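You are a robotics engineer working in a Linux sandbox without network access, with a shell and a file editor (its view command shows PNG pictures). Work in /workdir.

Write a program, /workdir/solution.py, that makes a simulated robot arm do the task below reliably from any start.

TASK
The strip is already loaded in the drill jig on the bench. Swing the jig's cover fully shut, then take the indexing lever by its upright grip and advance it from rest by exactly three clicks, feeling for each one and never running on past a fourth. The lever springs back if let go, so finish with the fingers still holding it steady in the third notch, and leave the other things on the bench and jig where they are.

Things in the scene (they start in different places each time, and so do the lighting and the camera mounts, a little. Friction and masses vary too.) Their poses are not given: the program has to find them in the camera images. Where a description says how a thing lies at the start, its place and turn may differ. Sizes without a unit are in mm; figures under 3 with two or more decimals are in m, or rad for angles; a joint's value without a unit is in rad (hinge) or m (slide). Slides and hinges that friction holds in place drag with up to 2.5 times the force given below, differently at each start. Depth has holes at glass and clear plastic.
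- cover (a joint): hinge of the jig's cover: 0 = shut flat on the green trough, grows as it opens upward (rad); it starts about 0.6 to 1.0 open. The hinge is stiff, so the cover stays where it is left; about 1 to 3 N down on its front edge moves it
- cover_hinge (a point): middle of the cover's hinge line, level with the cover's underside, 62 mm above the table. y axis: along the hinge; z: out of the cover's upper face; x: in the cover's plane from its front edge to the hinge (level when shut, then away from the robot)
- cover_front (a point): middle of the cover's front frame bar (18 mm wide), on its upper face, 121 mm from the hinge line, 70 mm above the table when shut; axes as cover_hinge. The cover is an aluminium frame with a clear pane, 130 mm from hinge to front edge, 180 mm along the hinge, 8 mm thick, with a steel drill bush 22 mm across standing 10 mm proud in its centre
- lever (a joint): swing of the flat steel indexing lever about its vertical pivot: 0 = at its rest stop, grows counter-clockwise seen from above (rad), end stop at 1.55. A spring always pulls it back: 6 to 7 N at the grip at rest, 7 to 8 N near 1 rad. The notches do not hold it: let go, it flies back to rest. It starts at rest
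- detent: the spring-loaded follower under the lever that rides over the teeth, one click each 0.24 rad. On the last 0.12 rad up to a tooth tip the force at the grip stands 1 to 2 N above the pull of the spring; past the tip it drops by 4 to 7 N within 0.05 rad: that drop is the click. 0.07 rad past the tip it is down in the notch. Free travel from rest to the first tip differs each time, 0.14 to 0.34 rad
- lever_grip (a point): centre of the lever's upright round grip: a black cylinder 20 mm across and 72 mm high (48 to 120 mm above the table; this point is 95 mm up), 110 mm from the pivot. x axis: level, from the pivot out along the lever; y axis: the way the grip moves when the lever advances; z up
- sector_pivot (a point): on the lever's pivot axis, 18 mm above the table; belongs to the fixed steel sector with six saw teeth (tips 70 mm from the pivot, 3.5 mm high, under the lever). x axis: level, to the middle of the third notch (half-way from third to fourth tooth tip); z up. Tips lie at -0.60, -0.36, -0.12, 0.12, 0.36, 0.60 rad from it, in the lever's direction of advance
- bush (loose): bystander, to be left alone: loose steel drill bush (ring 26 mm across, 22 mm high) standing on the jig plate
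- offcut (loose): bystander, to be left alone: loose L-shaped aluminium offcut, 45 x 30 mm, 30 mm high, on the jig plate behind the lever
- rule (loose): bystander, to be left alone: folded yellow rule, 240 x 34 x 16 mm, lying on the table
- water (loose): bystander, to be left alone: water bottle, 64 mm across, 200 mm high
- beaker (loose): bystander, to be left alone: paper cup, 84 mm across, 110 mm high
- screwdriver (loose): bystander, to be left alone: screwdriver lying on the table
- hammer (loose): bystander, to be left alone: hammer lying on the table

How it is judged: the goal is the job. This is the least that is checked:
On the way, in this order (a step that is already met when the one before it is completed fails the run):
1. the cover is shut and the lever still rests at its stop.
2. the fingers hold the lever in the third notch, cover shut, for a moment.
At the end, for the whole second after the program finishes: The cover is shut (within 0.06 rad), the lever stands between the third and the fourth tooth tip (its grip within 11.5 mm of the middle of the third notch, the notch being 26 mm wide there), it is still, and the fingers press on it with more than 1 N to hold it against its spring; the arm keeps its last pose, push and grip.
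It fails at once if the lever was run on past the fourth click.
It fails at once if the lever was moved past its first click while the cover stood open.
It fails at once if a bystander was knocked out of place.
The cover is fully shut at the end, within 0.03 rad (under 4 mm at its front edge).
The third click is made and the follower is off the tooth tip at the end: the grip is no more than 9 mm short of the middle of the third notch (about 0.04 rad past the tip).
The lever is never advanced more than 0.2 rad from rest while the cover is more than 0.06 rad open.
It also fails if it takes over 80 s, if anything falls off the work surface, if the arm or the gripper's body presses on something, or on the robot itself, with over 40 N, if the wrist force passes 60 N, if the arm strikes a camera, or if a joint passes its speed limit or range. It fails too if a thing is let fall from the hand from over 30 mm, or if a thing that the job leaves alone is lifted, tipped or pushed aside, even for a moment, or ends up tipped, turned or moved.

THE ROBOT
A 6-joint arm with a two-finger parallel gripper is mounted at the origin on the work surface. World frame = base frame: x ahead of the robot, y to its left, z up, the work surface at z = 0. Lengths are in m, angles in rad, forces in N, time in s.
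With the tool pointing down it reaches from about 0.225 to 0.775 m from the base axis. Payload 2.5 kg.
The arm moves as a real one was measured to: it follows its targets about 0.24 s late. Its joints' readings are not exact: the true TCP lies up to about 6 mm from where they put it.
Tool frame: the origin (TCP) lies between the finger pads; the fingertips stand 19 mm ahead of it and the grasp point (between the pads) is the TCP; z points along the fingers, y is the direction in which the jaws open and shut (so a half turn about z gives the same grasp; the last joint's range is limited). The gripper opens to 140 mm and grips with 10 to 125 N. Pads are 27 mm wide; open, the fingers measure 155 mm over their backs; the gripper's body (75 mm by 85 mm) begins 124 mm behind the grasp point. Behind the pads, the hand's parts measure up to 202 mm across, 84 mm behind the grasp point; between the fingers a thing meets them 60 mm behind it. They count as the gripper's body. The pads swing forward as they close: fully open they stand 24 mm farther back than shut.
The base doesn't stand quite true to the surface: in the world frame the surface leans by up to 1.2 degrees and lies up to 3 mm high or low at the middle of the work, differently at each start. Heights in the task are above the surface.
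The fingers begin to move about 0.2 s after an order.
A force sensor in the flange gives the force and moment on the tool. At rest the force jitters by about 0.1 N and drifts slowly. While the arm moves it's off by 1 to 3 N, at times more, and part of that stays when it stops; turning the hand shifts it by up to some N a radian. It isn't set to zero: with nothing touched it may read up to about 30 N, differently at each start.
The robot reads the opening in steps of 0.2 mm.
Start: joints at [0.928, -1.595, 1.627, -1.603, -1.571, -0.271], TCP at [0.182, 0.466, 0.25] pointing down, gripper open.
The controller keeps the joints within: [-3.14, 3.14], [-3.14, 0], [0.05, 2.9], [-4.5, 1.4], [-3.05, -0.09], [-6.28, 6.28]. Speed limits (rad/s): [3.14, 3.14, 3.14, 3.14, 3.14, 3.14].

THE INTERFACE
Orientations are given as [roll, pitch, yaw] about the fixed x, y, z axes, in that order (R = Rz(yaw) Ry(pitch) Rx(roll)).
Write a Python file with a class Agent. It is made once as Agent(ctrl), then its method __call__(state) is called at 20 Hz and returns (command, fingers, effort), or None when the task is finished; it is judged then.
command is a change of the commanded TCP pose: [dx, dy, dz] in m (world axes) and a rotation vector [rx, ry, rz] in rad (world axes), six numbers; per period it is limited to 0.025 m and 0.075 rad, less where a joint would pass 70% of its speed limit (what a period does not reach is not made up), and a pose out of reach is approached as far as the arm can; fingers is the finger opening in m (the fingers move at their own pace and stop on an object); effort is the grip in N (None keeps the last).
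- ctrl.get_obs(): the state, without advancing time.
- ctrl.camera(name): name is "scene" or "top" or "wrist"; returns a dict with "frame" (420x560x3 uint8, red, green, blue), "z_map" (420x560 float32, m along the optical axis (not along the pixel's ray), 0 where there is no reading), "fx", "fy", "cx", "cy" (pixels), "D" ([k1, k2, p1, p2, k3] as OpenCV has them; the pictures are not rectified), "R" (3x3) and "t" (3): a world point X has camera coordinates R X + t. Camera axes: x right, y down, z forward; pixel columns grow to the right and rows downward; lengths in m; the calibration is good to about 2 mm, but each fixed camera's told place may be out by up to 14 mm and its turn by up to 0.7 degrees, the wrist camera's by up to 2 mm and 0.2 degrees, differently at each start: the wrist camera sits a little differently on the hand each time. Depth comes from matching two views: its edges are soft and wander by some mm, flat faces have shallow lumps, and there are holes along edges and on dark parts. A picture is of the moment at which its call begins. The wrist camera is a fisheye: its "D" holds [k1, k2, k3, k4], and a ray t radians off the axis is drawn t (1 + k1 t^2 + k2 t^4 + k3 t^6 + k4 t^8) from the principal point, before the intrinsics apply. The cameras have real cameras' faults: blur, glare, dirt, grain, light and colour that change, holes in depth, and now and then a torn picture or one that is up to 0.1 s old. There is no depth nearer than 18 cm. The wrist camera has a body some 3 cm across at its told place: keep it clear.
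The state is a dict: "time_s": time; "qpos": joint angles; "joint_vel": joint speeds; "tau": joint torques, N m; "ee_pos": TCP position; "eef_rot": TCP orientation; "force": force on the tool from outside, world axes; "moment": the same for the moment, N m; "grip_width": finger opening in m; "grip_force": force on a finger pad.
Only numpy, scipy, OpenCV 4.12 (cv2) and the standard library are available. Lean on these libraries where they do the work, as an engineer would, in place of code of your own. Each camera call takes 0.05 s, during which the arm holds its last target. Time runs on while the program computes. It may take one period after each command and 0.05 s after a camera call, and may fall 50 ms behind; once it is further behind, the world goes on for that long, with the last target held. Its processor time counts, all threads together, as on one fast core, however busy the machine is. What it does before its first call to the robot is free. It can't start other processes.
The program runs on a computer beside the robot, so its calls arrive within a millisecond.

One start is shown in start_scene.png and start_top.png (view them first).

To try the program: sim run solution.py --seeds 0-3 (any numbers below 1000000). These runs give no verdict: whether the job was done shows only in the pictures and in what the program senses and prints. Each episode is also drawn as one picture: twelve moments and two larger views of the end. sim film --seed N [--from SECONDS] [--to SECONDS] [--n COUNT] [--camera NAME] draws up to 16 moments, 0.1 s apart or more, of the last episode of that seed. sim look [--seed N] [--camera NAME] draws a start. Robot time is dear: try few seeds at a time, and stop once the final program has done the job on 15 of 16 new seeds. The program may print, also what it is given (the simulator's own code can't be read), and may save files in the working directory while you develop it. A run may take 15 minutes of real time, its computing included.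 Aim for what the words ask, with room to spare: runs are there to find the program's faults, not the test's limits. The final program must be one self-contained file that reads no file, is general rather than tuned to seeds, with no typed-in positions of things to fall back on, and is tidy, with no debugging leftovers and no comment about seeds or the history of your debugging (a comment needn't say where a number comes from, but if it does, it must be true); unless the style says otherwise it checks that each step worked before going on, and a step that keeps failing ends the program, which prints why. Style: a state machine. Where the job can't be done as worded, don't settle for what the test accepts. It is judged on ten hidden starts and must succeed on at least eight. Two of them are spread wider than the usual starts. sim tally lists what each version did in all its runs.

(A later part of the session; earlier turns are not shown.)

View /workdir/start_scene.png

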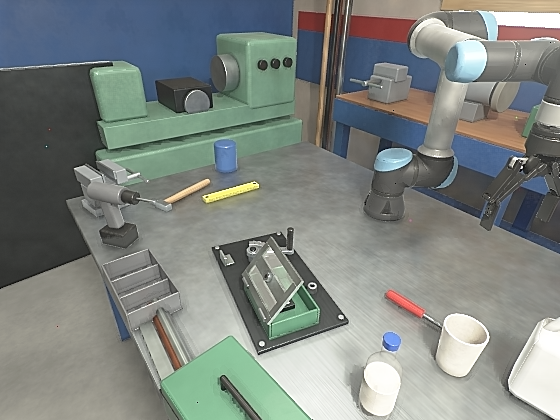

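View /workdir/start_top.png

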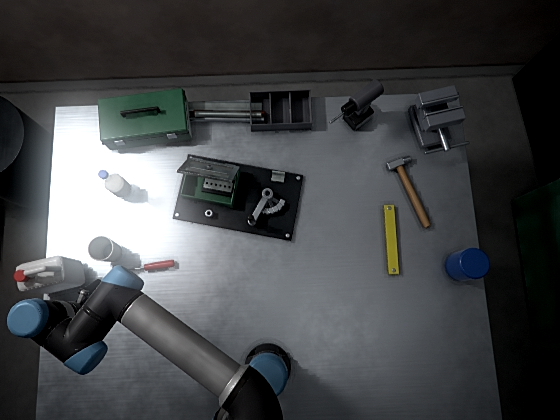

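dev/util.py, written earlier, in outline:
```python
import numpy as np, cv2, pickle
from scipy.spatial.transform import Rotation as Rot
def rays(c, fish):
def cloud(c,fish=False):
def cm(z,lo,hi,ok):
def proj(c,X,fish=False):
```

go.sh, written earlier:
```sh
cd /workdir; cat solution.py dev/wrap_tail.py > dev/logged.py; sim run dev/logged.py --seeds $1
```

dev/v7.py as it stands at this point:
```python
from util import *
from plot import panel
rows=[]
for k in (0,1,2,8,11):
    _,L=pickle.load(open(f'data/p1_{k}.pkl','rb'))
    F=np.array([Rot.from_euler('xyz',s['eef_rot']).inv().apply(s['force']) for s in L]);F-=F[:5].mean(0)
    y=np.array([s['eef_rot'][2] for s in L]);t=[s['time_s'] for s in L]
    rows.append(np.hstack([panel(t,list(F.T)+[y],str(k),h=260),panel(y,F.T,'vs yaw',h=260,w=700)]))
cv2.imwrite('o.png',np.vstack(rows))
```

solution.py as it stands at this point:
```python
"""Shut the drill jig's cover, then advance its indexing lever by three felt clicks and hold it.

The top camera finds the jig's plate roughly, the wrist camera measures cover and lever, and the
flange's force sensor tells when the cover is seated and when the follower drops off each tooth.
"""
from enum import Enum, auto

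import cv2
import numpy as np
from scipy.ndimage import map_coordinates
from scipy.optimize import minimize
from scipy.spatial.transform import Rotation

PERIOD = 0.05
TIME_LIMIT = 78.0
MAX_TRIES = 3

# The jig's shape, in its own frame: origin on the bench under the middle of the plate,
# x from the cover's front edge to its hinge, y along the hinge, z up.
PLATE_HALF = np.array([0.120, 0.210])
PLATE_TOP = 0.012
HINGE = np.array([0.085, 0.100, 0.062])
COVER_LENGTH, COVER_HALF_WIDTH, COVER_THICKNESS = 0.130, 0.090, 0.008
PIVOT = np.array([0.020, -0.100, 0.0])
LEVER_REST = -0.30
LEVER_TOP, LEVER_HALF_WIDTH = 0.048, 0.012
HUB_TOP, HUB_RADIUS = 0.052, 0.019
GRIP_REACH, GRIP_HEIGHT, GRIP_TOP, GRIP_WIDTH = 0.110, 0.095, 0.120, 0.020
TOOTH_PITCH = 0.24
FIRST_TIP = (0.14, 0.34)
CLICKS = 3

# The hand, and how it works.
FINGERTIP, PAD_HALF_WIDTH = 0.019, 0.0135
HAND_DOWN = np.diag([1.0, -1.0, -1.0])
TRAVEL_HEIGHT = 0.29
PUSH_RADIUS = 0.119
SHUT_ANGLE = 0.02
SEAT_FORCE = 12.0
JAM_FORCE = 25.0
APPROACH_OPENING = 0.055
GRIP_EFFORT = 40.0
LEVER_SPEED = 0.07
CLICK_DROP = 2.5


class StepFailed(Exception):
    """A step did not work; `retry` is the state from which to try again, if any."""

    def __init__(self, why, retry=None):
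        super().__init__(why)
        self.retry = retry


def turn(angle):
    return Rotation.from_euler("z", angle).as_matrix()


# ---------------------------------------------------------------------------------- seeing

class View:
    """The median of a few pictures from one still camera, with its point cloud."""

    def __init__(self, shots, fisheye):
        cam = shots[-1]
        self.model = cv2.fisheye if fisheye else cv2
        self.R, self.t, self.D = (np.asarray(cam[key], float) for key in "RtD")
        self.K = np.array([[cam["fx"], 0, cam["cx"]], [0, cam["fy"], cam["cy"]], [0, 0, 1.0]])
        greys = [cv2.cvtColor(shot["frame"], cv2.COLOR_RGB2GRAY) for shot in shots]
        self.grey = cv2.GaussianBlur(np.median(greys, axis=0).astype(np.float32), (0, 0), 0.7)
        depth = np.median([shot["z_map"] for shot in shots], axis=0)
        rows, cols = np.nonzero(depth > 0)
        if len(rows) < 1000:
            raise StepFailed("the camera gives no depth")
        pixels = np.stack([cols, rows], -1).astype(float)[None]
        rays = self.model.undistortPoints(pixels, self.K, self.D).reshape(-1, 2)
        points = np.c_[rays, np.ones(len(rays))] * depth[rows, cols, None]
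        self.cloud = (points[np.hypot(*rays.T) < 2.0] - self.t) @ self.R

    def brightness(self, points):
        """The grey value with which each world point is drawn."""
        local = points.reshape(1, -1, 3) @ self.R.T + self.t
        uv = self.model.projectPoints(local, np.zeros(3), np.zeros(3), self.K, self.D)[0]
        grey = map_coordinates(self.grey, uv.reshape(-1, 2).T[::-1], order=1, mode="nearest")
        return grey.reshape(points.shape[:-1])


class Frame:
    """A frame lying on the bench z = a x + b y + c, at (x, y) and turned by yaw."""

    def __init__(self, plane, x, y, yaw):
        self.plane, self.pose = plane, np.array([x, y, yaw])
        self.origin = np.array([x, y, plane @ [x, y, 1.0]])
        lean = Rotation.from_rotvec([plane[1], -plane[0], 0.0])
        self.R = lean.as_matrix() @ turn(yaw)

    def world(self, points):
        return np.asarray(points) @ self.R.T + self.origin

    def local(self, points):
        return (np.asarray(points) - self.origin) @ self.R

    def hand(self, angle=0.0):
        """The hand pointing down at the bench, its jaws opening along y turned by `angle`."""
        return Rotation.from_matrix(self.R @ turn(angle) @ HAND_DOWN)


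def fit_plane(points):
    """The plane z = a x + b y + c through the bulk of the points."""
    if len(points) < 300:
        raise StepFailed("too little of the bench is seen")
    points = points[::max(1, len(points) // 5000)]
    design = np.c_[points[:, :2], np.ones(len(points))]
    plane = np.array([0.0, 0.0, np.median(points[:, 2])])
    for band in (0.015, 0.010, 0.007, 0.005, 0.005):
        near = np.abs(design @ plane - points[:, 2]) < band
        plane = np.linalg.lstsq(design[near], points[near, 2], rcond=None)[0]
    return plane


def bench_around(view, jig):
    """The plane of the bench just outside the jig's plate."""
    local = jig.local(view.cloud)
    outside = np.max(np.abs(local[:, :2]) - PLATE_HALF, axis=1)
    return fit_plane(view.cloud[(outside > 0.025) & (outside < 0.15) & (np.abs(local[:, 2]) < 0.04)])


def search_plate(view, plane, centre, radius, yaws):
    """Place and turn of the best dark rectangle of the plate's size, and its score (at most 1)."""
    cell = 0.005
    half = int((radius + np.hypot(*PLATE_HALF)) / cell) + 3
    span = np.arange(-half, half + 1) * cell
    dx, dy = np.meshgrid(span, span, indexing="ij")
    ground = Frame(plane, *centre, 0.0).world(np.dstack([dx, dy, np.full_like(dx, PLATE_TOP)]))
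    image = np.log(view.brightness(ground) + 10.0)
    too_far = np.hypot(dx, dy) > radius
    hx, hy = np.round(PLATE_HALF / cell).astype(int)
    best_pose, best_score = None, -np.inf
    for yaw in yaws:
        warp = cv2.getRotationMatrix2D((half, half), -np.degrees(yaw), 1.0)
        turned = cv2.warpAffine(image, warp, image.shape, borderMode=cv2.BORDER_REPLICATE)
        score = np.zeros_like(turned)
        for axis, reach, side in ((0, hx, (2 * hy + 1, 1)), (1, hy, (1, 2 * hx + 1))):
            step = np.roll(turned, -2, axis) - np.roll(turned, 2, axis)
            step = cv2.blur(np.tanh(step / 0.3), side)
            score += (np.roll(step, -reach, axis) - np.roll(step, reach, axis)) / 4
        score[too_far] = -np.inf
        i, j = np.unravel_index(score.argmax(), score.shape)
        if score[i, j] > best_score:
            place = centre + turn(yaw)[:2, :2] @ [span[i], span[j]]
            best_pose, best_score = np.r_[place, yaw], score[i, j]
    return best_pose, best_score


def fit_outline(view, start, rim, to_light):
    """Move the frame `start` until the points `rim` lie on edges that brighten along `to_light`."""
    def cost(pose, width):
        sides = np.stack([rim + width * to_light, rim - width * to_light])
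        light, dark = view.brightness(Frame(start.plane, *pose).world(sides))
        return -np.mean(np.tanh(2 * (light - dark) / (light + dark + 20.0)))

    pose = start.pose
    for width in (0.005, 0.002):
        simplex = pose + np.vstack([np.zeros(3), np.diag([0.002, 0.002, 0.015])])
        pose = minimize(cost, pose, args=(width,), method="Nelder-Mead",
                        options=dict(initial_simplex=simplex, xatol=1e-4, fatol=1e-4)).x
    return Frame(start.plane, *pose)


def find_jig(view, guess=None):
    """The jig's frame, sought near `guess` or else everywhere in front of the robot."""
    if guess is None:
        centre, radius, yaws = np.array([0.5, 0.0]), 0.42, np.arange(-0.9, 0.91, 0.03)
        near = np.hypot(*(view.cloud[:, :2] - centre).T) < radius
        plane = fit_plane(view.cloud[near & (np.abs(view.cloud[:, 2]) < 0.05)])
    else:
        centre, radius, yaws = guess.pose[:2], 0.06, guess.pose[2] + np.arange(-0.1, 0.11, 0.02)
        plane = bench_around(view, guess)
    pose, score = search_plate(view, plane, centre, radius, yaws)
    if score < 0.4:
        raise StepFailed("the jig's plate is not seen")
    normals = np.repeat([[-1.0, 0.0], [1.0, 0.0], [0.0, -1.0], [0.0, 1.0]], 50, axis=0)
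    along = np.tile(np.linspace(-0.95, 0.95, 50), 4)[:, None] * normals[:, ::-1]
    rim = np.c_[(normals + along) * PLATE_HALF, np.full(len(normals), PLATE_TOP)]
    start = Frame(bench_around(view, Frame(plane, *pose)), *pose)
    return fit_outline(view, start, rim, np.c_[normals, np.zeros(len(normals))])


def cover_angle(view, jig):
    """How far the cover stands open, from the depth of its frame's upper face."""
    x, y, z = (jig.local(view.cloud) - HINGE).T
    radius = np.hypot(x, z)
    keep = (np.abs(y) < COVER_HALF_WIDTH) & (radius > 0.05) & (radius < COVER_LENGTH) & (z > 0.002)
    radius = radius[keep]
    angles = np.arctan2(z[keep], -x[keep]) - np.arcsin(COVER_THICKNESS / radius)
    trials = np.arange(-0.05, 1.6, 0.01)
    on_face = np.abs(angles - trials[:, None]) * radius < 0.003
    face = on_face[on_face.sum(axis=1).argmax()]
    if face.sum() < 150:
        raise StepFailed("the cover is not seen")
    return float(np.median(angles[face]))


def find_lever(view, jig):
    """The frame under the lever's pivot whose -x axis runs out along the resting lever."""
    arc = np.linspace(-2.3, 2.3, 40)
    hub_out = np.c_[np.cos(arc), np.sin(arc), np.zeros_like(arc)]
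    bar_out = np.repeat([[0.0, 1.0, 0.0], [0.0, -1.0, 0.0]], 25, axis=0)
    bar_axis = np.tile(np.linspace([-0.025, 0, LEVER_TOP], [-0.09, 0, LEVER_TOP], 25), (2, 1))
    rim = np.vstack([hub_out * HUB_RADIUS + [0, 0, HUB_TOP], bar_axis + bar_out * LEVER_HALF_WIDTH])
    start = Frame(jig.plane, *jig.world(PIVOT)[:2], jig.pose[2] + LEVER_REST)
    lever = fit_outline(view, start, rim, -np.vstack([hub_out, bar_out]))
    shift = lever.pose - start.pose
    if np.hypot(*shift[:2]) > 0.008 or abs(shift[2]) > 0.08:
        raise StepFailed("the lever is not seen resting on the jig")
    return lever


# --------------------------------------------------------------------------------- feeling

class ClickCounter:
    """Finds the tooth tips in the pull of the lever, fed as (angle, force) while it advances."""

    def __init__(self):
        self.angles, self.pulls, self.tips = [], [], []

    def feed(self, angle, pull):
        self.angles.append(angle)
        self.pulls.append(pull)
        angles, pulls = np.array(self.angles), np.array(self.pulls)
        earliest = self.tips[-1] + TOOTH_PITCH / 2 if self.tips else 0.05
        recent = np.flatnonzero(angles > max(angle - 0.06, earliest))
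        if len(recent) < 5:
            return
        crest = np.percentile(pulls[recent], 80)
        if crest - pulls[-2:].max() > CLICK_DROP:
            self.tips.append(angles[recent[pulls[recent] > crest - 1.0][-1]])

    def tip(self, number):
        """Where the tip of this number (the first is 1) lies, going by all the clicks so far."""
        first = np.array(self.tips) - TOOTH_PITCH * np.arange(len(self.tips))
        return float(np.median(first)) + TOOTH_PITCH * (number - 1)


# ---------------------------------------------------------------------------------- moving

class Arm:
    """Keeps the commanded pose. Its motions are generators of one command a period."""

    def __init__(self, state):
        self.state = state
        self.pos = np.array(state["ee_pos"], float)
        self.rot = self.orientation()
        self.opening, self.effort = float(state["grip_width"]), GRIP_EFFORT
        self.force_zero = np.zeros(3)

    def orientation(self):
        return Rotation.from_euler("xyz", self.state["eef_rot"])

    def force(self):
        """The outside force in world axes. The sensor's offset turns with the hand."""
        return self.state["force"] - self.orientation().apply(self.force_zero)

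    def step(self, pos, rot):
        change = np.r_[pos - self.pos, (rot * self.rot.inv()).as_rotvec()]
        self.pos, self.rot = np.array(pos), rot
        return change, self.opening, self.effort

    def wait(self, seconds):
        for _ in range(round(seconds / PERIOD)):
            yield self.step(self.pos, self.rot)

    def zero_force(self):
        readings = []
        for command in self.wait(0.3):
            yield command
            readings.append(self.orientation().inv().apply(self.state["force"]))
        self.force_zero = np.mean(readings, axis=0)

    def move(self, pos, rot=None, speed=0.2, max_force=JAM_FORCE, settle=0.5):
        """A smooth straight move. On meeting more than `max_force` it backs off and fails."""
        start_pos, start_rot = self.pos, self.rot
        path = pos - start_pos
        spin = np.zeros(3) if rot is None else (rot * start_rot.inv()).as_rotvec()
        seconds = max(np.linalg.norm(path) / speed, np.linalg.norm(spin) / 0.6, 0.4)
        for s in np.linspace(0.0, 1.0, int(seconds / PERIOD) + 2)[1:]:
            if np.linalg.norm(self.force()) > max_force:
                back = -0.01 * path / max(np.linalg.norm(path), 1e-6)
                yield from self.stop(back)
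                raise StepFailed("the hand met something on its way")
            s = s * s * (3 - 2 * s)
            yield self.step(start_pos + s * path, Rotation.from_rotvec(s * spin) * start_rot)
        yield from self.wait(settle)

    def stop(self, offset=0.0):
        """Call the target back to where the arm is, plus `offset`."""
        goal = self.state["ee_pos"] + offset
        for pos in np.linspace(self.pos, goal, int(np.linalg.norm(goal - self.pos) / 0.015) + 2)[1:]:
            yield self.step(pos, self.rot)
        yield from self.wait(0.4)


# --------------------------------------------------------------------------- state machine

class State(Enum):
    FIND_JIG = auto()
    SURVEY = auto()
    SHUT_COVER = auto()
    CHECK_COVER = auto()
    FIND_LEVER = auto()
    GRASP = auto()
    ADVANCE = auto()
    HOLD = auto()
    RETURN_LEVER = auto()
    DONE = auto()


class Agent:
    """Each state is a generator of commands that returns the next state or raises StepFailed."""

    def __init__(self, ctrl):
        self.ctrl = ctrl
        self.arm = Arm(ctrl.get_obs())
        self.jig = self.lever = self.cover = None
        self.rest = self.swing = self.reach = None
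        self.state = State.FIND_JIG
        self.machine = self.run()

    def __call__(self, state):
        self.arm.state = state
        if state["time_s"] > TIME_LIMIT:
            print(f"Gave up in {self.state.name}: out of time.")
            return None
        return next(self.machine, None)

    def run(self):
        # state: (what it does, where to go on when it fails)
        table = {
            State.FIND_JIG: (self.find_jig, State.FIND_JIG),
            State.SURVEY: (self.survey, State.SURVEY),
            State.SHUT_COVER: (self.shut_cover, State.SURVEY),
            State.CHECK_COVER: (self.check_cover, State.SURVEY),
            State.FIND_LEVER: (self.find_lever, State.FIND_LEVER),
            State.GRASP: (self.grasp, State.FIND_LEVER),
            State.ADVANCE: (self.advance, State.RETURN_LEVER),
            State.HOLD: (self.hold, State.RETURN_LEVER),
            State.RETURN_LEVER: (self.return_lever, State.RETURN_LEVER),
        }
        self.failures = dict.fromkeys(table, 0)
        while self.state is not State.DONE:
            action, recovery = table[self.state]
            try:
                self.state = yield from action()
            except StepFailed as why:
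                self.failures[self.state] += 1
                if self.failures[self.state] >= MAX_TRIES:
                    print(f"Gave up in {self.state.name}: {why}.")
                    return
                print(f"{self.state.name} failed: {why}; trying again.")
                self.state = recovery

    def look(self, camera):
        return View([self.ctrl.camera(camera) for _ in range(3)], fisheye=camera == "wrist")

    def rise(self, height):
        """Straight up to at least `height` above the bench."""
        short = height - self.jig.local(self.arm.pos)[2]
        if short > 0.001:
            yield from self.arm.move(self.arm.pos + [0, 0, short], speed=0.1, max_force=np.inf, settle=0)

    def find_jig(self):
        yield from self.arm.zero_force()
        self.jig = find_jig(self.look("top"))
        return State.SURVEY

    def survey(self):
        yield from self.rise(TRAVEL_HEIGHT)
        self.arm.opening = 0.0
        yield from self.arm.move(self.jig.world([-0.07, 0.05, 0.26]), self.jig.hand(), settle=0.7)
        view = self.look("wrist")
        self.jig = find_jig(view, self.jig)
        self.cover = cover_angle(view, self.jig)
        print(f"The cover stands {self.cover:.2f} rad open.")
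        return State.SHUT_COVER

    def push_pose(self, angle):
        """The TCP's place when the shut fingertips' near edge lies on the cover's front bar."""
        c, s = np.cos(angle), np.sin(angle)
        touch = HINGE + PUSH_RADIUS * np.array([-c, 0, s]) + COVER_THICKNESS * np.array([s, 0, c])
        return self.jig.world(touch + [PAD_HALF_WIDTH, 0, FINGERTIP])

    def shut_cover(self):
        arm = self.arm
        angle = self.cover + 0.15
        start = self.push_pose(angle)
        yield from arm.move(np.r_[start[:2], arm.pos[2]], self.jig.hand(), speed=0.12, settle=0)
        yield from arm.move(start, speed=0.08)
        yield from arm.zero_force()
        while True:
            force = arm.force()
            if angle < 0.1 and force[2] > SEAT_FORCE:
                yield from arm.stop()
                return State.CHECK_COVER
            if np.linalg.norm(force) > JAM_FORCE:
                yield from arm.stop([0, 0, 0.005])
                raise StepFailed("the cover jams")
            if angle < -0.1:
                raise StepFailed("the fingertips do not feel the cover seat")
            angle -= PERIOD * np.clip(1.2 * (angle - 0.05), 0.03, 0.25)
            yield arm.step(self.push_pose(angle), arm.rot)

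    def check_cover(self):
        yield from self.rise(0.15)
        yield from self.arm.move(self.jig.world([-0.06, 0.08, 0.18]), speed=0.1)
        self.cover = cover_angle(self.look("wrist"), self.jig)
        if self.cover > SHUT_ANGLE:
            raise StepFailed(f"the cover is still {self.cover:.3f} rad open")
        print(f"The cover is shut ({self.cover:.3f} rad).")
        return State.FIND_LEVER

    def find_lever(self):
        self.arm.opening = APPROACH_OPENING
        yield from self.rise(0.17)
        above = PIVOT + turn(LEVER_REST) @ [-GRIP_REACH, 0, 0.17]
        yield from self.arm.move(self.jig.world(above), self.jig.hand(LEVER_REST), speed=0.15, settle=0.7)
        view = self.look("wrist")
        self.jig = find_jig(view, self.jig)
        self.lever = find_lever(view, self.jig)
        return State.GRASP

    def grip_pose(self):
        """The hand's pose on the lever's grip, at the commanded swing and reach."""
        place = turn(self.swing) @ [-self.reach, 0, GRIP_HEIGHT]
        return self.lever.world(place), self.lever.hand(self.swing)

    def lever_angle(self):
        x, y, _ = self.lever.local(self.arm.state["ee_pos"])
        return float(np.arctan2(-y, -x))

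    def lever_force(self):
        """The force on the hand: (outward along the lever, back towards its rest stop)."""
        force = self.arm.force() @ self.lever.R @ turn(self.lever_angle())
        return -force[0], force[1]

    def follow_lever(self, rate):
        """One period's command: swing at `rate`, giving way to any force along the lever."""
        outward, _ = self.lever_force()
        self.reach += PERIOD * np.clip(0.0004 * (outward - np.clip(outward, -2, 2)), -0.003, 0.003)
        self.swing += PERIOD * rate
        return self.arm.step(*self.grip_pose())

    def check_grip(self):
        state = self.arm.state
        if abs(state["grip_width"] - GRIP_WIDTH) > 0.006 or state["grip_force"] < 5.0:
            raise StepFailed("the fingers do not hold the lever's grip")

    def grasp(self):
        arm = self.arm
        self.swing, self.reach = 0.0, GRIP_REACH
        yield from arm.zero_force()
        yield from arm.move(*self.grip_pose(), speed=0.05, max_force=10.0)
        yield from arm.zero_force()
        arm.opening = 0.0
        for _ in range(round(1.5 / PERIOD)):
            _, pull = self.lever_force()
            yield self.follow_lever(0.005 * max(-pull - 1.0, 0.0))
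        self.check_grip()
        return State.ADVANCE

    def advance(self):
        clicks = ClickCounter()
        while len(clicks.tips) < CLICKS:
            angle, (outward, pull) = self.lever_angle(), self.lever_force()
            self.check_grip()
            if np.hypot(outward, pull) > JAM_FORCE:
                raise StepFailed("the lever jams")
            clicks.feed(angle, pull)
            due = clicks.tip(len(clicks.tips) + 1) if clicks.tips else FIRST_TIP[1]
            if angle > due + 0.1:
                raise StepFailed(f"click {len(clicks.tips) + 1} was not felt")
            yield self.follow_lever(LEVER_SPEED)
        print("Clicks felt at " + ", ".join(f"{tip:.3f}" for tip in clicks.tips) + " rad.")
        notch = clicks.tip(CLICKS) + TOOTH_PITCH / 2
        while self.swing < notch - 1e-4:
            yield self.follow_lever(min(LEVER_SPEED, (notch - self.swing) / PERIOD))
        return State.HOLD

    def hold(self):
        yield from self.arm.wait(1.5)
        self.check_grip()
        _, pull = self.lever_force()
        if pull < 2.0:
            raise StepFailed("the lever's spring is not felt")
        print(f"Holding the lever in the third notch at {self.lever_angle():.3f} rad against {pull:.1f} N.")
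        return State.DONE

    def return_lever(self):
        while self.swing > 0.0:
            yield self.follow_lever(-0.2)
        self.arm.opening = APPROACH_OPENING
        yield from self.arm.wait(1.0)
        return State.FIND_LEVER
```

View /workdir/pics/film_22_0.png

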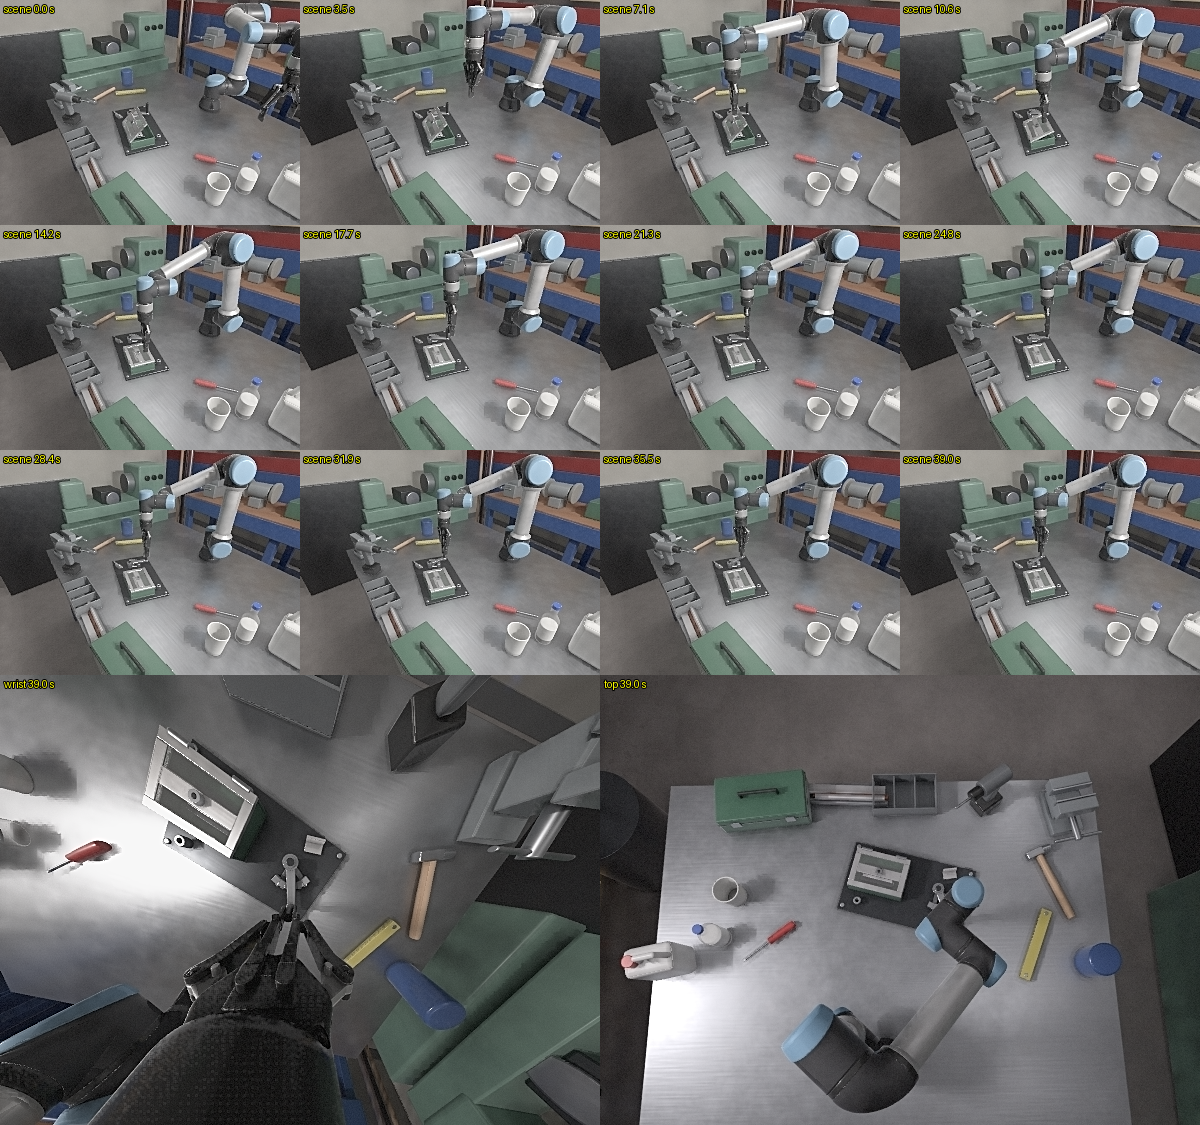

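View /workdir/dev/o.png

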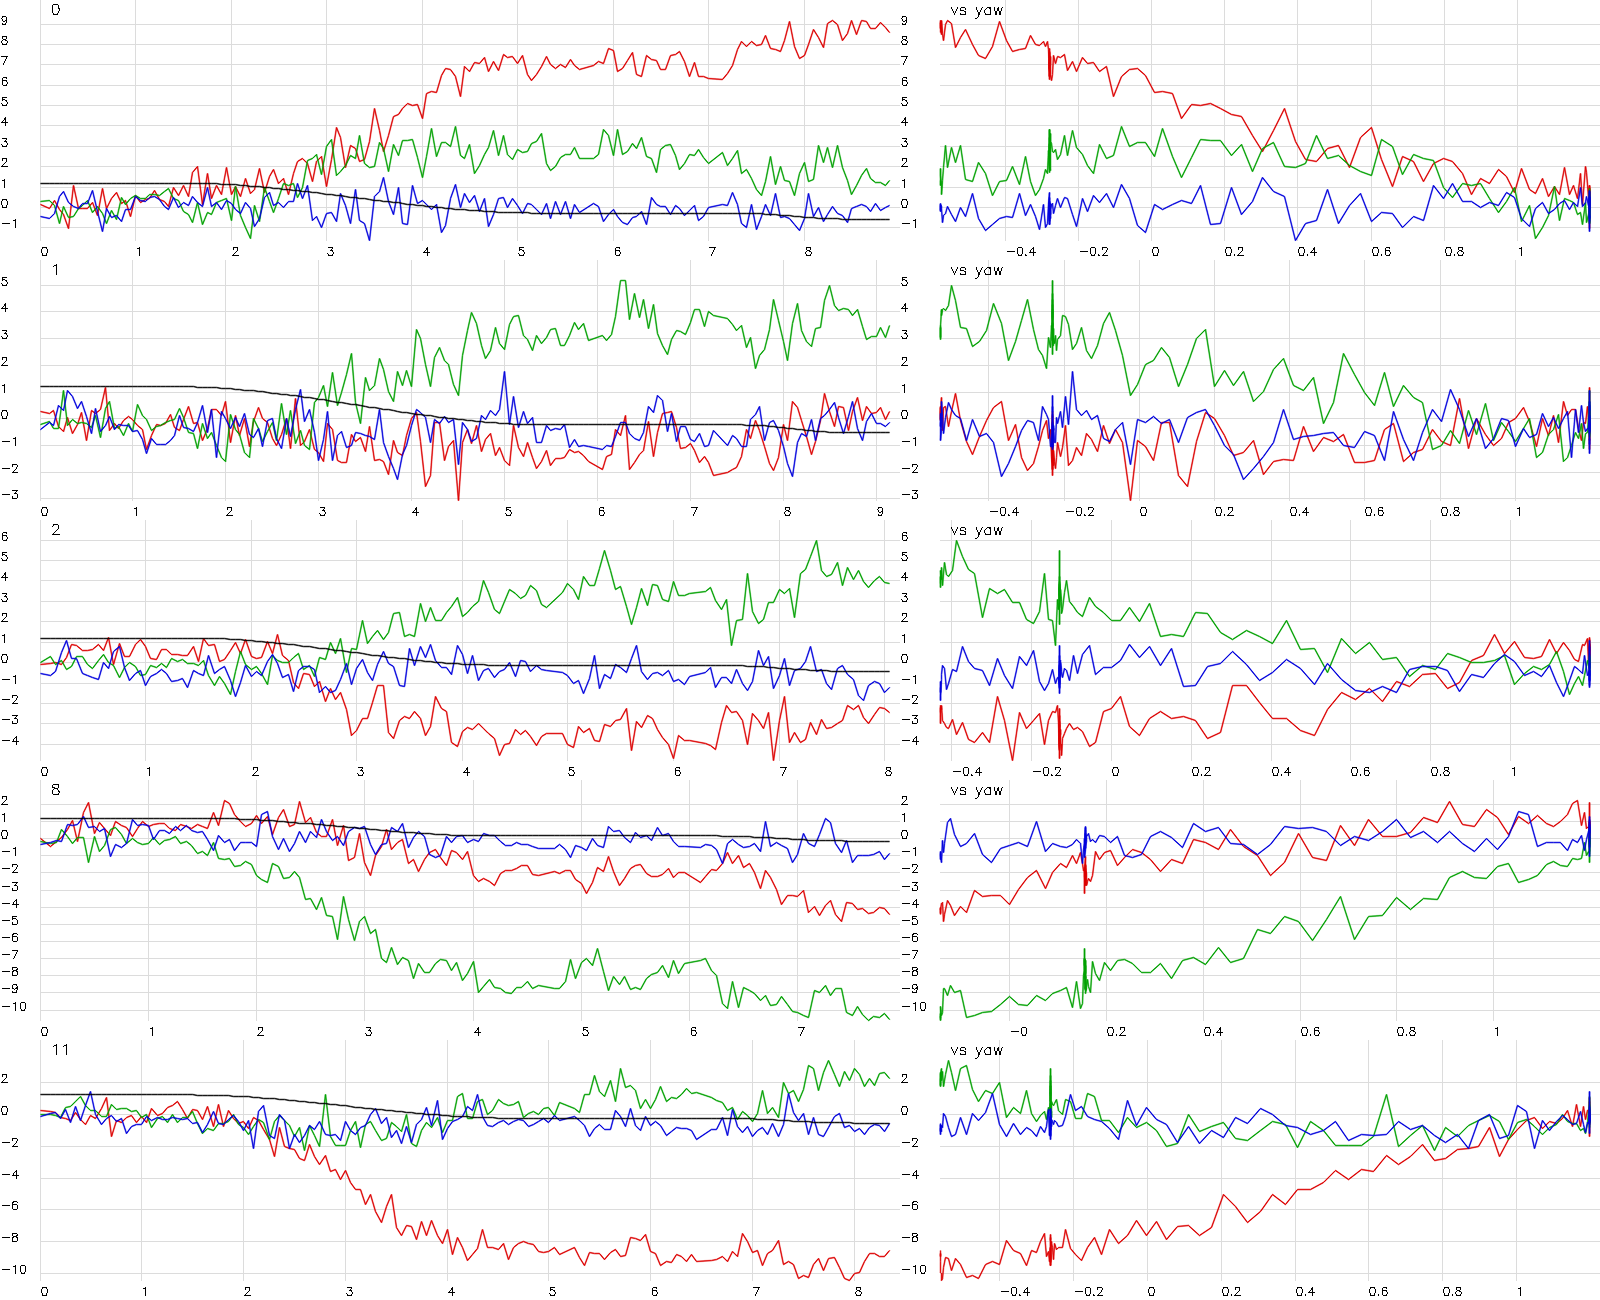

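```bash
cd /workdir/dev; cat > v8.py <<'E'
from util import *
for k in (0,1,2,8,11):
    d,L=pickle.load(open(f'data/p1_{k}.pkl','rb'))
    R=np.array([Rot.from_euler('xyz',s['eef_rot']).as_matrix() for s in L]);F=np.array([s['force'] for s in L])
    A=np.concatenate([R,np.tile(np.eye(3),(len(L),1,1))],2)
    idx=list(range(6))+[i for st,_,_ in d for j,s in enumerate(L) if s['time_s']==st['time_s'] for i in range(j-5,j+1)]
    for ii in (list(range(len(L))),idx):
        x=np.linalg.lstsq(A[ii].reshape(-1,6),F[ii].ravel(),rcond=1e-2)[0]
        print(k,x.round(1),(A@x-F).std(0).round(2))
import sys; sys.path.insert(0,'..')
from solution import *
D=pickle.load(open('data/r_000.pkl','rb'));J=Frame(*D['jig'])
for n,st,sh in D['views'][1:]:
    V=View(sh,True);x,y,z=(J.local(V.cloud)-HINGE).T
    m=(abs(y)<.085)&(x<0)&(x>-.13)&(abs(z-.008)<.02)
    print(n,[(round(np.median(z[m&(x>a)&(x<a+.01)]),4),(m&(x>a)&(x<a+.01)).sum()) for a in np.arange(-.13,0,.01) if n!='SURVEY'],cover_angle(V,J))
print([ (round(e['loc'][2],4),round(e['F'][2],1)) for e in D['log'] if 14.6<e['time_s']<15.6])
E
python3 v8.py | sed 's/np.float64//g;s/np.int64//g'
```

```text
0 [10.7 -1.9  4.2  0.5 -5.4 -4.2] [0.59 0.65 0.53]
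0 [10.2 -2.2  4.2  0.7 -5.7 -4.2] [0.58 0.74 0.53]
1 [-0.1  2.4  3.5 -2.8 -0.7 -3.5] [0.66 0.65 0.62]
1 [-0.4  2.5  3.5 -2.5 -0.7 -3.5] [0.66 0.68 0.62]
2 [-3.7  6.2  1.1 -4.   1.3 -1.1] [0.64 0.64 0.58]
2 [-4.1  6.   1.  -3.6  0.9 -1. ] [0.63 0.72 0.58]
8 [-8.  -2.  -2.1  4.5  7.1  2.1] [0.54 0.71 0.6 ]
8 [-8.7 -2.3 -2.2  5.3  7.   2.2] [0.54 0.79 0.6 ]
11 [-3.   0.5  1.4 -3.4  5.4 -1.4] [0.58 0.62 0.61]
11 [-3.   0.3  1.4 -3.3  5.3 -1.4] [0.59 0.62 0.61]
SURVEY [] 0.8396815719219507
CHECK_COVER [((0.0096), (256)), ((0.0094), (468)), ((0.0097), (76)), ((0.01), (72)), ((0.0096), (82)), ((0.0093), (262)), ((0.0099), (304)), ((0.0096), (324)), ((0.0095), (104)), ((0.0095), (71)), ((0.0095), (64)), ((0.0095), (253)), ((0.0095), (383))] 0.01612536907413261
FIND_LEVER [((0.0087), (314)), ((0.0089), (276)), ((0.0089), (55)), ((0.0093), (57)), ((0.0092), (38)), ((0.0086), (269)), ((0.0086), (324)), ((0.0084), (279)), ((0.0095), (47)), ((0.0089), (44)), ((0.0087), (40)), ((0.0086), (228)), ((0.0087), (308))] 0.006891339690713198
END [((0.008), (297)), ((0.008), (198)), ((0.0078), (52)), ((0.0077), (63)), ((0.0078), (70)), ((0.0074), (414)), ((0.0075), (390)), ((0.0073), (283)), ((0.0083), (40)), ((0.0083), (46)), ((0.0081), (22)), ((0.0076), (137)), ((0.0078), (179))] -0.00405846179078137
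[((0.0906), (3.1)), ((0.0905), (3.4)), ((0.0903), (3.2)), ((0.0901), (3.2)), ((0.0899), (3.4)), ((0.0898), (3.5)), ((0.0896), (3.3)), ((0.0894), (6.8)), ((0.0894), (9.9)), ((0.0894), (12.3)), ((0.0893), (14.6)), ((0.0894), (14.3)), ((0.0894), (10.9)), ((0.0894), (8.1)), ((0.0895), (6.5)), ((0.0895), (4.8)), ((0.0895), (3.9)), ((0.0895), (3.0)), ((0.0895), (2.5))]
```

```bash
cd /workdir; python3 - <<'E'
s=open('solution.py').read()
def rep(a,b):
    global s
    assert s.count(a)==1,a
    s=s.replace(a,b)
def between(a,b,new):
    global s
    i=s.index(a);j=s.index(b,i) if b else len(s)
    s=s[:i]+new+s[j:]
between('class StepFailed','def turn','''class StepFailed(Exception):
    """A step did not work; the message says why."""


''')
between('def cover_angle','def find_lever','''def cover_angle(view, jig):
    """How far the cover stands open: the slope of its frame's upper face in the depth picture."""
    x, y, z = (jig.local(view.cloud) - HINGE).T
    keep = (np.abs(y) < COVER_HALF_WIDTH) & (np.hypot(x, z) < COVER_LENGTH) & (z > 0.002)
    x, z = x[keep], z[keep]
    trials = np.arange(-0.02, 1.6, 0.01)[:, None]
    along = -x * np.cos(trials) + z * np.sin(trials)
    above = x * np.sin(trials) + z * np.cos(trials) - COVER_THICKNESS
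    best = np.sum((np.abs(above) < 0.003) & (along > 0.04), axis=1).argmax()
    along, above = along[best], above[best]
    line = np.zeros(2)
    for band in (0.005, 0.003, 0.002):
        face = (np.abs(above - np.polyval(line, along)) < band) & (along > 0.003)
        if face.sum() < 150 or along[face].std() < 0.02:
            raise StepFailed("the cover is not seen")
        line = np.polyfit(along[face], above[face], 1)
    return float(trials[best, 0] + np.arctan(line[0]))


''')
between('    def feed(self','    def tip(self','''    def window(self):
        """The span of lever angles in which the next tip must lie."""
        if not self.tips:
            return FIRST_TIP[0] - 0.08, FIRST_TIP[1] + 0.08
        due = self.tip(len(self.tips) + 1)
        return due - 0.06, due + 0.06

    def feed(self, angle, pull):
        """A click is a lasting drop from the crest of the last stretch; its tip is where it began."""
        self.angles.append(angle)
        self.pulls.append(pull)
        angles, pulls = np.array(self.angles), np.array(self.pulls)
        earliest, latest = self.window()
        if angle > latest + 0.06:
            raise StepFailed(f"click {len(self.tips) + 1} was not felt")
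        if angle < earliest:
            return
        recent = np.flatnonzero(angles > angle - 0.08)
        crest = np.percentile(pulls[recent], 75)
        if crest - np.median(pulls[-5:]) > CLICK_DROP:
            tip = angles[recent[pulls[recent] > crest - 1.0][-1]]
            if earliest < tip < latest:
                self.tips.append(tip)

''')
rep('''        self.force_zero = np.zeros(3)
''','''        self.free_readings = []
        self.hand_offset, self.world_offset = np.zeros(3), np.zeros(3)
''')
rep('''        """The outside force in world axes. The sensor's offset turns with the hand."""
        return self.state["force"] - self.orientation().apply(self.force_zero)
''','''        """The outside force on the hand, in world axes."""
        return self.state["force"] - self.orientation().apply(self.hand_offset) - self.world_offset
''')
between('    def zero_force','    def move','''    def zero_force(self):
        """Take the sensor's offset while touching nothing.

        One part of it turns with the hand and one does not. The readings at all the orientations
        so far tell them apart.
        """
        readings = []
        for command in self.wait(0.4):
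            yield command
            readings.append(self.state["force"])
        reading, rot = np.mean(readings, axis=0), self.orientation()
        self.free_readings.append((np.hstack([rot.as_matrix(), np.eye(3)]), reading))
        design, values = (np.concatenate(part) for part in zip(*self.free_readings))
        self.hand_offset = np.linalg.lstsq(design, values, rcond=0.05)[0][:3]
        self.world_offset = reading - rot.apply(self.hand_offset)

''')
rep('''        yield from self.wait(settle)
''','''        yield from self.wait(settle)
        if settle and np.linalg.norm(self.state["ee_pos"] - self.pos) > 0.005:
            self.pos, self.rot = np.array(self.state["ee_pos"], float), self.orientation()
            raise StepFailed("the hand did not get where it was sent")
''')
rep('''                back = -0.01 * path / max(np.linalg.norm(path), 1e-6)
                yield from self.stop(back)
''','''                yield from self.stop(-0.01 * path / max(np.linalg.norm(path), 1e-6))
''')
between('class State(Enum)',None,'''class State(Enum):
    LOCATE_JIG = auto()
    SURVEY = auto()
    SHUT_COVER = auto()
    CHECK_COVER = auto()
    LOCATE_LEVER = auto()
    GRASP = auto()
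    ADVANCE = auto()
    HOLD = auto()
    RETURN_LEVER = auto()
    DONE = auto()


class Agent:
    """Each state is a generator of commands that returns the next state or raises StepFailed."""

    def __init__(self, ctrl):
        self.ctrl = ctrl
        self.arm = Arm(ctrl.get_obs())
        self.jig = self.lever = None    # Frames
        self.cover = None               # the cover's angle as last seen
        self.swing = self.reach = None  # the hand's commanded angle and radius about the pivot
        self.rest = None                # the swing at which the grip was taken
        self.state = State.LOCATE_JIG
        self.failures = dict.fromkeys(State, 0)
        self.machine = self.run()

    def __call__(self, state):
        self.arm.state = state
        if state["time_s"] > TIME_LIMIT:
            print(f"Gave up in {self.state.name}: out of time.")
            return None
        return next(self.machine, None)

    def run(self):
        # state: (what it does, the state to go on from when it fails)
        table = {
            State.LOCATE_JIG: (self.locate_jig, State.LOCATE_JIG),
            State.SURVEY: (self.survey, State.SURVEY),
            State.SHUT_COVER: (self.shut_cover, State.SURVEY),
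            State.CHECK_COVER: (self.check_cover, State.SURVEY),
            State.LOCATE_LEVER: (self.locate_lever, State.LOCATE_LEVER),
            State.GRASP: (self.grasp, State.RETURN_LEVER),
            State.ADVANCE: (self.advance, State.RETURN_LEVER),
            State.HOLD: (self.hold, State.RETURN_LEVER),
            State.RETURN_LEVER: (self.return_lever, State.RETURN_LEVER),
        }
        while self.state is not State.DONE:
            action, recovery = table[self.state]
            try:
                self.state = yield from action()
            except StepFailed as why:
                self.failures[self.state] += 1
                if self.failures[self.state] >= MAX_TRIES:
                    print(f"Gave up in {self.state.name}: {why}.")
                    return
                print(f"{self.state.name} failed: {why}; trying again.")
                self.state = recovery

    # Helpers

    def look(self, camera):
        return View([self.ctrl.camera(camera) for _ in range(3)], fisheye=camera == "wrist")

    def look_from(self, place, angle=0.0):
        """A wrist view from `place` over the jig, shifted after each failure to get past glare."""
        shift = np.array([-0.025, -0.015, 0.0]) * self.failures[self.state]
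        yield from self.arm.move(self.jig.world(place + shift), self.jig.hand(angle), settle=0.7)
        return self.look("wrist")

    def rise(self, height):
        """Straight up to at least `height` above the bench."""
        short = height - self.jig.local(self.arm.pos)[2]
        if short > 0.001:
            yield from self.arm.move(self.arm.pos + [0, 0, short], speed=0.1, max_force=np.inf, settle=0)

    def push_point(self, angle):
        """The TCP's place when the shut fingertips' near edge lies on the cover's front bar."""
        c, s = np.cos(angle), np.sin(angle)
        touch = HINGE + PUSH_RADIUS * np.array([-c, 0, s]) + COVER_THICKNESS * np.array([s, 0, c])
        return self.jig.world(touch + [PAD_HALF_WIDTH, 0, FINGERTIP])

    def grip_pose(self):
        """The hand's pose on the lever's grip, at the commanded swing and reach."""
        place = turn(self.swing) @ [-self.reach, 0, GRIP_HEIGHT]
        return self.lever.world(place), self.lever.hand(self.swing)

    def lever_angle(self):
        x, y, _ = self.lever.local(self.arm.state["ee_pos"])
        return float(np.arctan2(-y, -x))

    def lever_force(self):
        """The force on the hand: (outward along the lever, back towards its rest stop)."""
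        force = self.arm.force() @ self.lever.R @ turn(self.lever_angle())
        return -force[0], force[1]

    def holding(self):
        state = self.arm.state
        return abs(state["grip_width"] - GRIP_WIDTH) < 0.006 and state["grip_force"] > 5.0

    def check_hold(self):
        if not self.holding():
            raise StepFailed("the fingers do not hold the lever's grip")
        if np.linalg.norm(self.arm.force()) > JAM_FORCE:
            raise StepFailed("the lever jams")

    def follow_lever(self, rate):
        """One period's command: swing at `rate`, giving way to any force along the lever."""
        outward, _ = self.lever_force()
        excess = outward - np.clip(outward, -1.5, 1.5)
        self.reach += PERIOD * np.clip(0.0004 * excess, -0.003, 0.003)
        self.swing += PERIOD * rate
        return self.arm.step(*self.grip_pose())

    # States

    def locate_jig(self):
        """Find the plate roughly with a fixed camera."""
        yield from self.arm.zero_force()
        self.jig = find_jig(self.look("scene" if self.failures[self.state] % 2 else "top"))
        return State.SURVEY

    def survey(self):
        """Measure the plate and the cover's angle from above."""
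        yield from self.rise(TRAVEL_HEIGHT)
        self.arm.opening = 0.0
        view = yield from self.look_from([-0.07, 0.05, 0.26])
        self.jig = find_jig(view, self.jig)
        self.cover = cover_angle(view, self.jig)
        print(f"The cover stands {self.cover:.2f} rad open.")
        return State.SHUT_COVER

    def shut_cover(self):
        """Press the front bar down along its arc until the cover is felt to seat."""
        arm = self.arm
        angle, drag = self.cover + 0.15, 0.0
        yield from arm.move(self.push_point(angle) + [0, 0, 0.035], self.jig.hand(), speed=0.12, settle=0)
        yield from arm.move(self.push_point(angle), speed=0.06)
        yield from arm.zero_force()
        while angle > -0.1:
            force = arm.force()
            if angle > 0.1:
                drag += 0.1 * (force[2] - drag)
            elif force[2] > max(SEAT_FORCE, drag + SEAT_FORCE / 2):
                yield from arm.stop()
                return State.CHECK_COVER
            if np.linalg.norm(force) > JAM_FORCE:
                yield from arm.stop([0, 0, 0.005])
                raise StepFailed("the cover jams")
            angle -= PERIOD * np.clip(1.2 * (angle - 0.05), 0.03, 0.25)
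            yield arm.step(self.push_point(angle), arm.rot)
        raise StepFailed("the cover was not felt to seat")

    def check_cover(self):
        """Lift off and see that the cover stays flat."""
        yield from self.rise(0.15)
        view = yield from self.look_from([-0.06, 0.08, 0.18])
        self.cover = cover_angle(view, Frame(bench_around(view, self.jig), *self.jig.pose))
        if self.cover > SHUT_ANGLE:
            raise StepFailed(f"the cover is still {self.cover:.3f} rad open")
        print(f"The cover is shut ({self.cover:.3f} rad).")
        return State.LOCATE_LEVER

    def locate_lever(self):
        """Measure the pivot and the resting lever from just above its grip."""
        self.arm.opening = APPROACH_OPENING
        yield from self.rise(HOVER_HEIGHT)
        above = PIVOT + turn(LEVER_REST) @ [-GRIP_REACH, 0, HOVER_HEIGHT]
        view = yield from self.look_from(above, LEVER_REST)
        self.jig = find_jig(view, self.jig)
        self.lever = find_lever(view, self.jig)
        return State.GRASP

    def grasp(self):
        """Lower the open fingers round the grip and close them without forcing the rest stop."""
        arm = self.arm
        self.swing, self.rest, self.reach = 0.0, 0.0, GRIP_REACH
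        place, hand = self.grip_pose()
        yield from arm.move(place + [0, 0, HOVER_HEIGHT - GRIP_HEIGHT], hand, speed=0.1, settle=0.3)
        yield from arm.zero_force()
        yield from arm.move(place, speed=0.05, max_force=10.0)
        yield from arm.zero_force()
        for _ in range(round(1.6 / PERIOD)):
            arm.opening = max(arm.opening - 0.04 * PERIOD, 0.0)
            _, pull = self.lever_force()
            yield self.follow_lever(0.005 * max(-pull - 1.0, 0.0))
        self.rest = self.swing
        self.check_hold()
        return State.ADVANCE

    def advance(self):
        """Swing slowly, counting the clicks, and stop in the middle of the third notch."""
        clicks = ClickCounter()
        while len(clicks.tips) < CLICKS:
            self.check_hold()
            clicks.feed(self.lever_angle(), self.lever_force()[1])
            yield self.follow_lever(LEVER_SPEED)
        print("Clicks felt at " + ", ".join(f"{tip:.3f}" for tip in clicks.tips) + " rad.")
        notch = clicks.tip(CLICKS) + TOOTH_PITCH / 2
        while self.swing < notch - 1e-4:
            self.check_hold()
            yield self.follow_lever(min(LEVER_SPEED, (notch - self.swing) / PERIOD))
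        return State.HOLD

    def hold(self):
        """Let the arm come to rest and feel that it still carries the spring."""
        yield from self.arm.wait(1.5)
        self.check_hold()
        _, pull = self.lever_force()
        if pull < 2.0:
            raise StepFailed("the lever's spring is not felt")
        print(f"Holding the lever in the third notch, at {self.lever_angle():.3f} rad, against {pull:.1f} N.")
        return State.DONE

    def return_lever(self):
        """Lead the lever back to its stop and let go, so that the count can start afresh."""
        while self.holding() and self.swing > self.rest + 0.02 and self.lever_force()[1] > -JAM_FORCE:
            yield self.follow_lever(-0.2)
        yield from self.arm.wait(0.3)
        self.arm.opening = APPROACH_OPENING
        yield from self.arm.wait(0.8)
        return State.LOCATE_LEVER
''')
rep('TRAVEL_HEIGHT = 0.29\n','TRAVEL_HEIGHT, HOVER_HEIGHT = 0.29, 0.17\n')
rep('GRIP_REACH, GRIP_HEIGHT, GRIP_TOP, GRIP_WIDTH = 0.110, 0.095, 0.120, 0.020','GRIP_REACH, GRIP_HEIGHT, GRIP_WIDTH = 0.110, 0.095, 0.020')
open('solution.py','w').write(s)
E
bash dev/go.sh 1-4; cd dev; python3 plot.py 1 2 3 4
```

View /workdir/dev/o.png

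```text
seed 1: ran (37.97 s, 0.17 s of it while the program computed)
  peaks (forces smoothed over 0.04 s; joint_speed as a share of its limit): {'wrist_N': 15.18, 'joint_speed': 0.17}
  printed:
    The cover stands 0.66 rad open.
    The cover is shut (-0.000 rad).
    Clicks felt at 0.286, 0.536, 0.769 rad.
    Holding the lever in the third notch, at 0.884 rad, against 6.7 N.
    log 3
seed 2: ran (37.56 s, 0.16 s of it while the program computed)
  peaks (forces smoothed over 0.04 s; joint_speed as a share of its limit): {'wrist_N': 16.59, 'joint_speed': 0.22}
  printed:
    The cover stands 0.71 rad open.
    The cover is shut (0.001 rad).
    Clicks felt at 0.135, 0.377, 0.626 rad.
    Holding the lever in the third notch, at 0.731 rad, against 6.4 N.
    log 1
seed 3: ran (38.93 s, 0.17 s of it while the program computed)
  peaks (forces smoothed over 0.04 s; joint_speed as a share of its limit): {'wrist_N': 16.66, 'joint_speed': 0.22}
  printed:
    The cover stands 0.90 rad open.
    The cover is shut (0.002 rad).
    Clicks felt at 0.161, 0.403, 0.644 rad.
    Holding the lever in the third notch, at 0.757 rad, against 6.8 N.
    log 2
seed 4: ran (38.73 s, 0.17 s of it while the program computed)
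  peaks (forces smoothed over 0.04 s; joint_speed as a share of its limit): {'wrist_N': 17.06, 'joint_speed': 0.21}
  printed:
    The cover stands 0.95 rad open.
    The cover is shut (-0.000 rad).
    Clicks felt at 0.161, 0.398, 0.648 rad.
    Holding the lever in the third notch, at 0.754 rad, against 7.3 N.
    log 4
seed 1 drawn, picture: /workdir/pics/film_26_1.png
seed 2 drawn, picture: /workdir/pics/film_26_2.png
seed 3 drawn, picture: /workdir/pics/film_26_3.png
seed 4 drawn, picture: /workdir/pics/film_26_4.png
4 run
```

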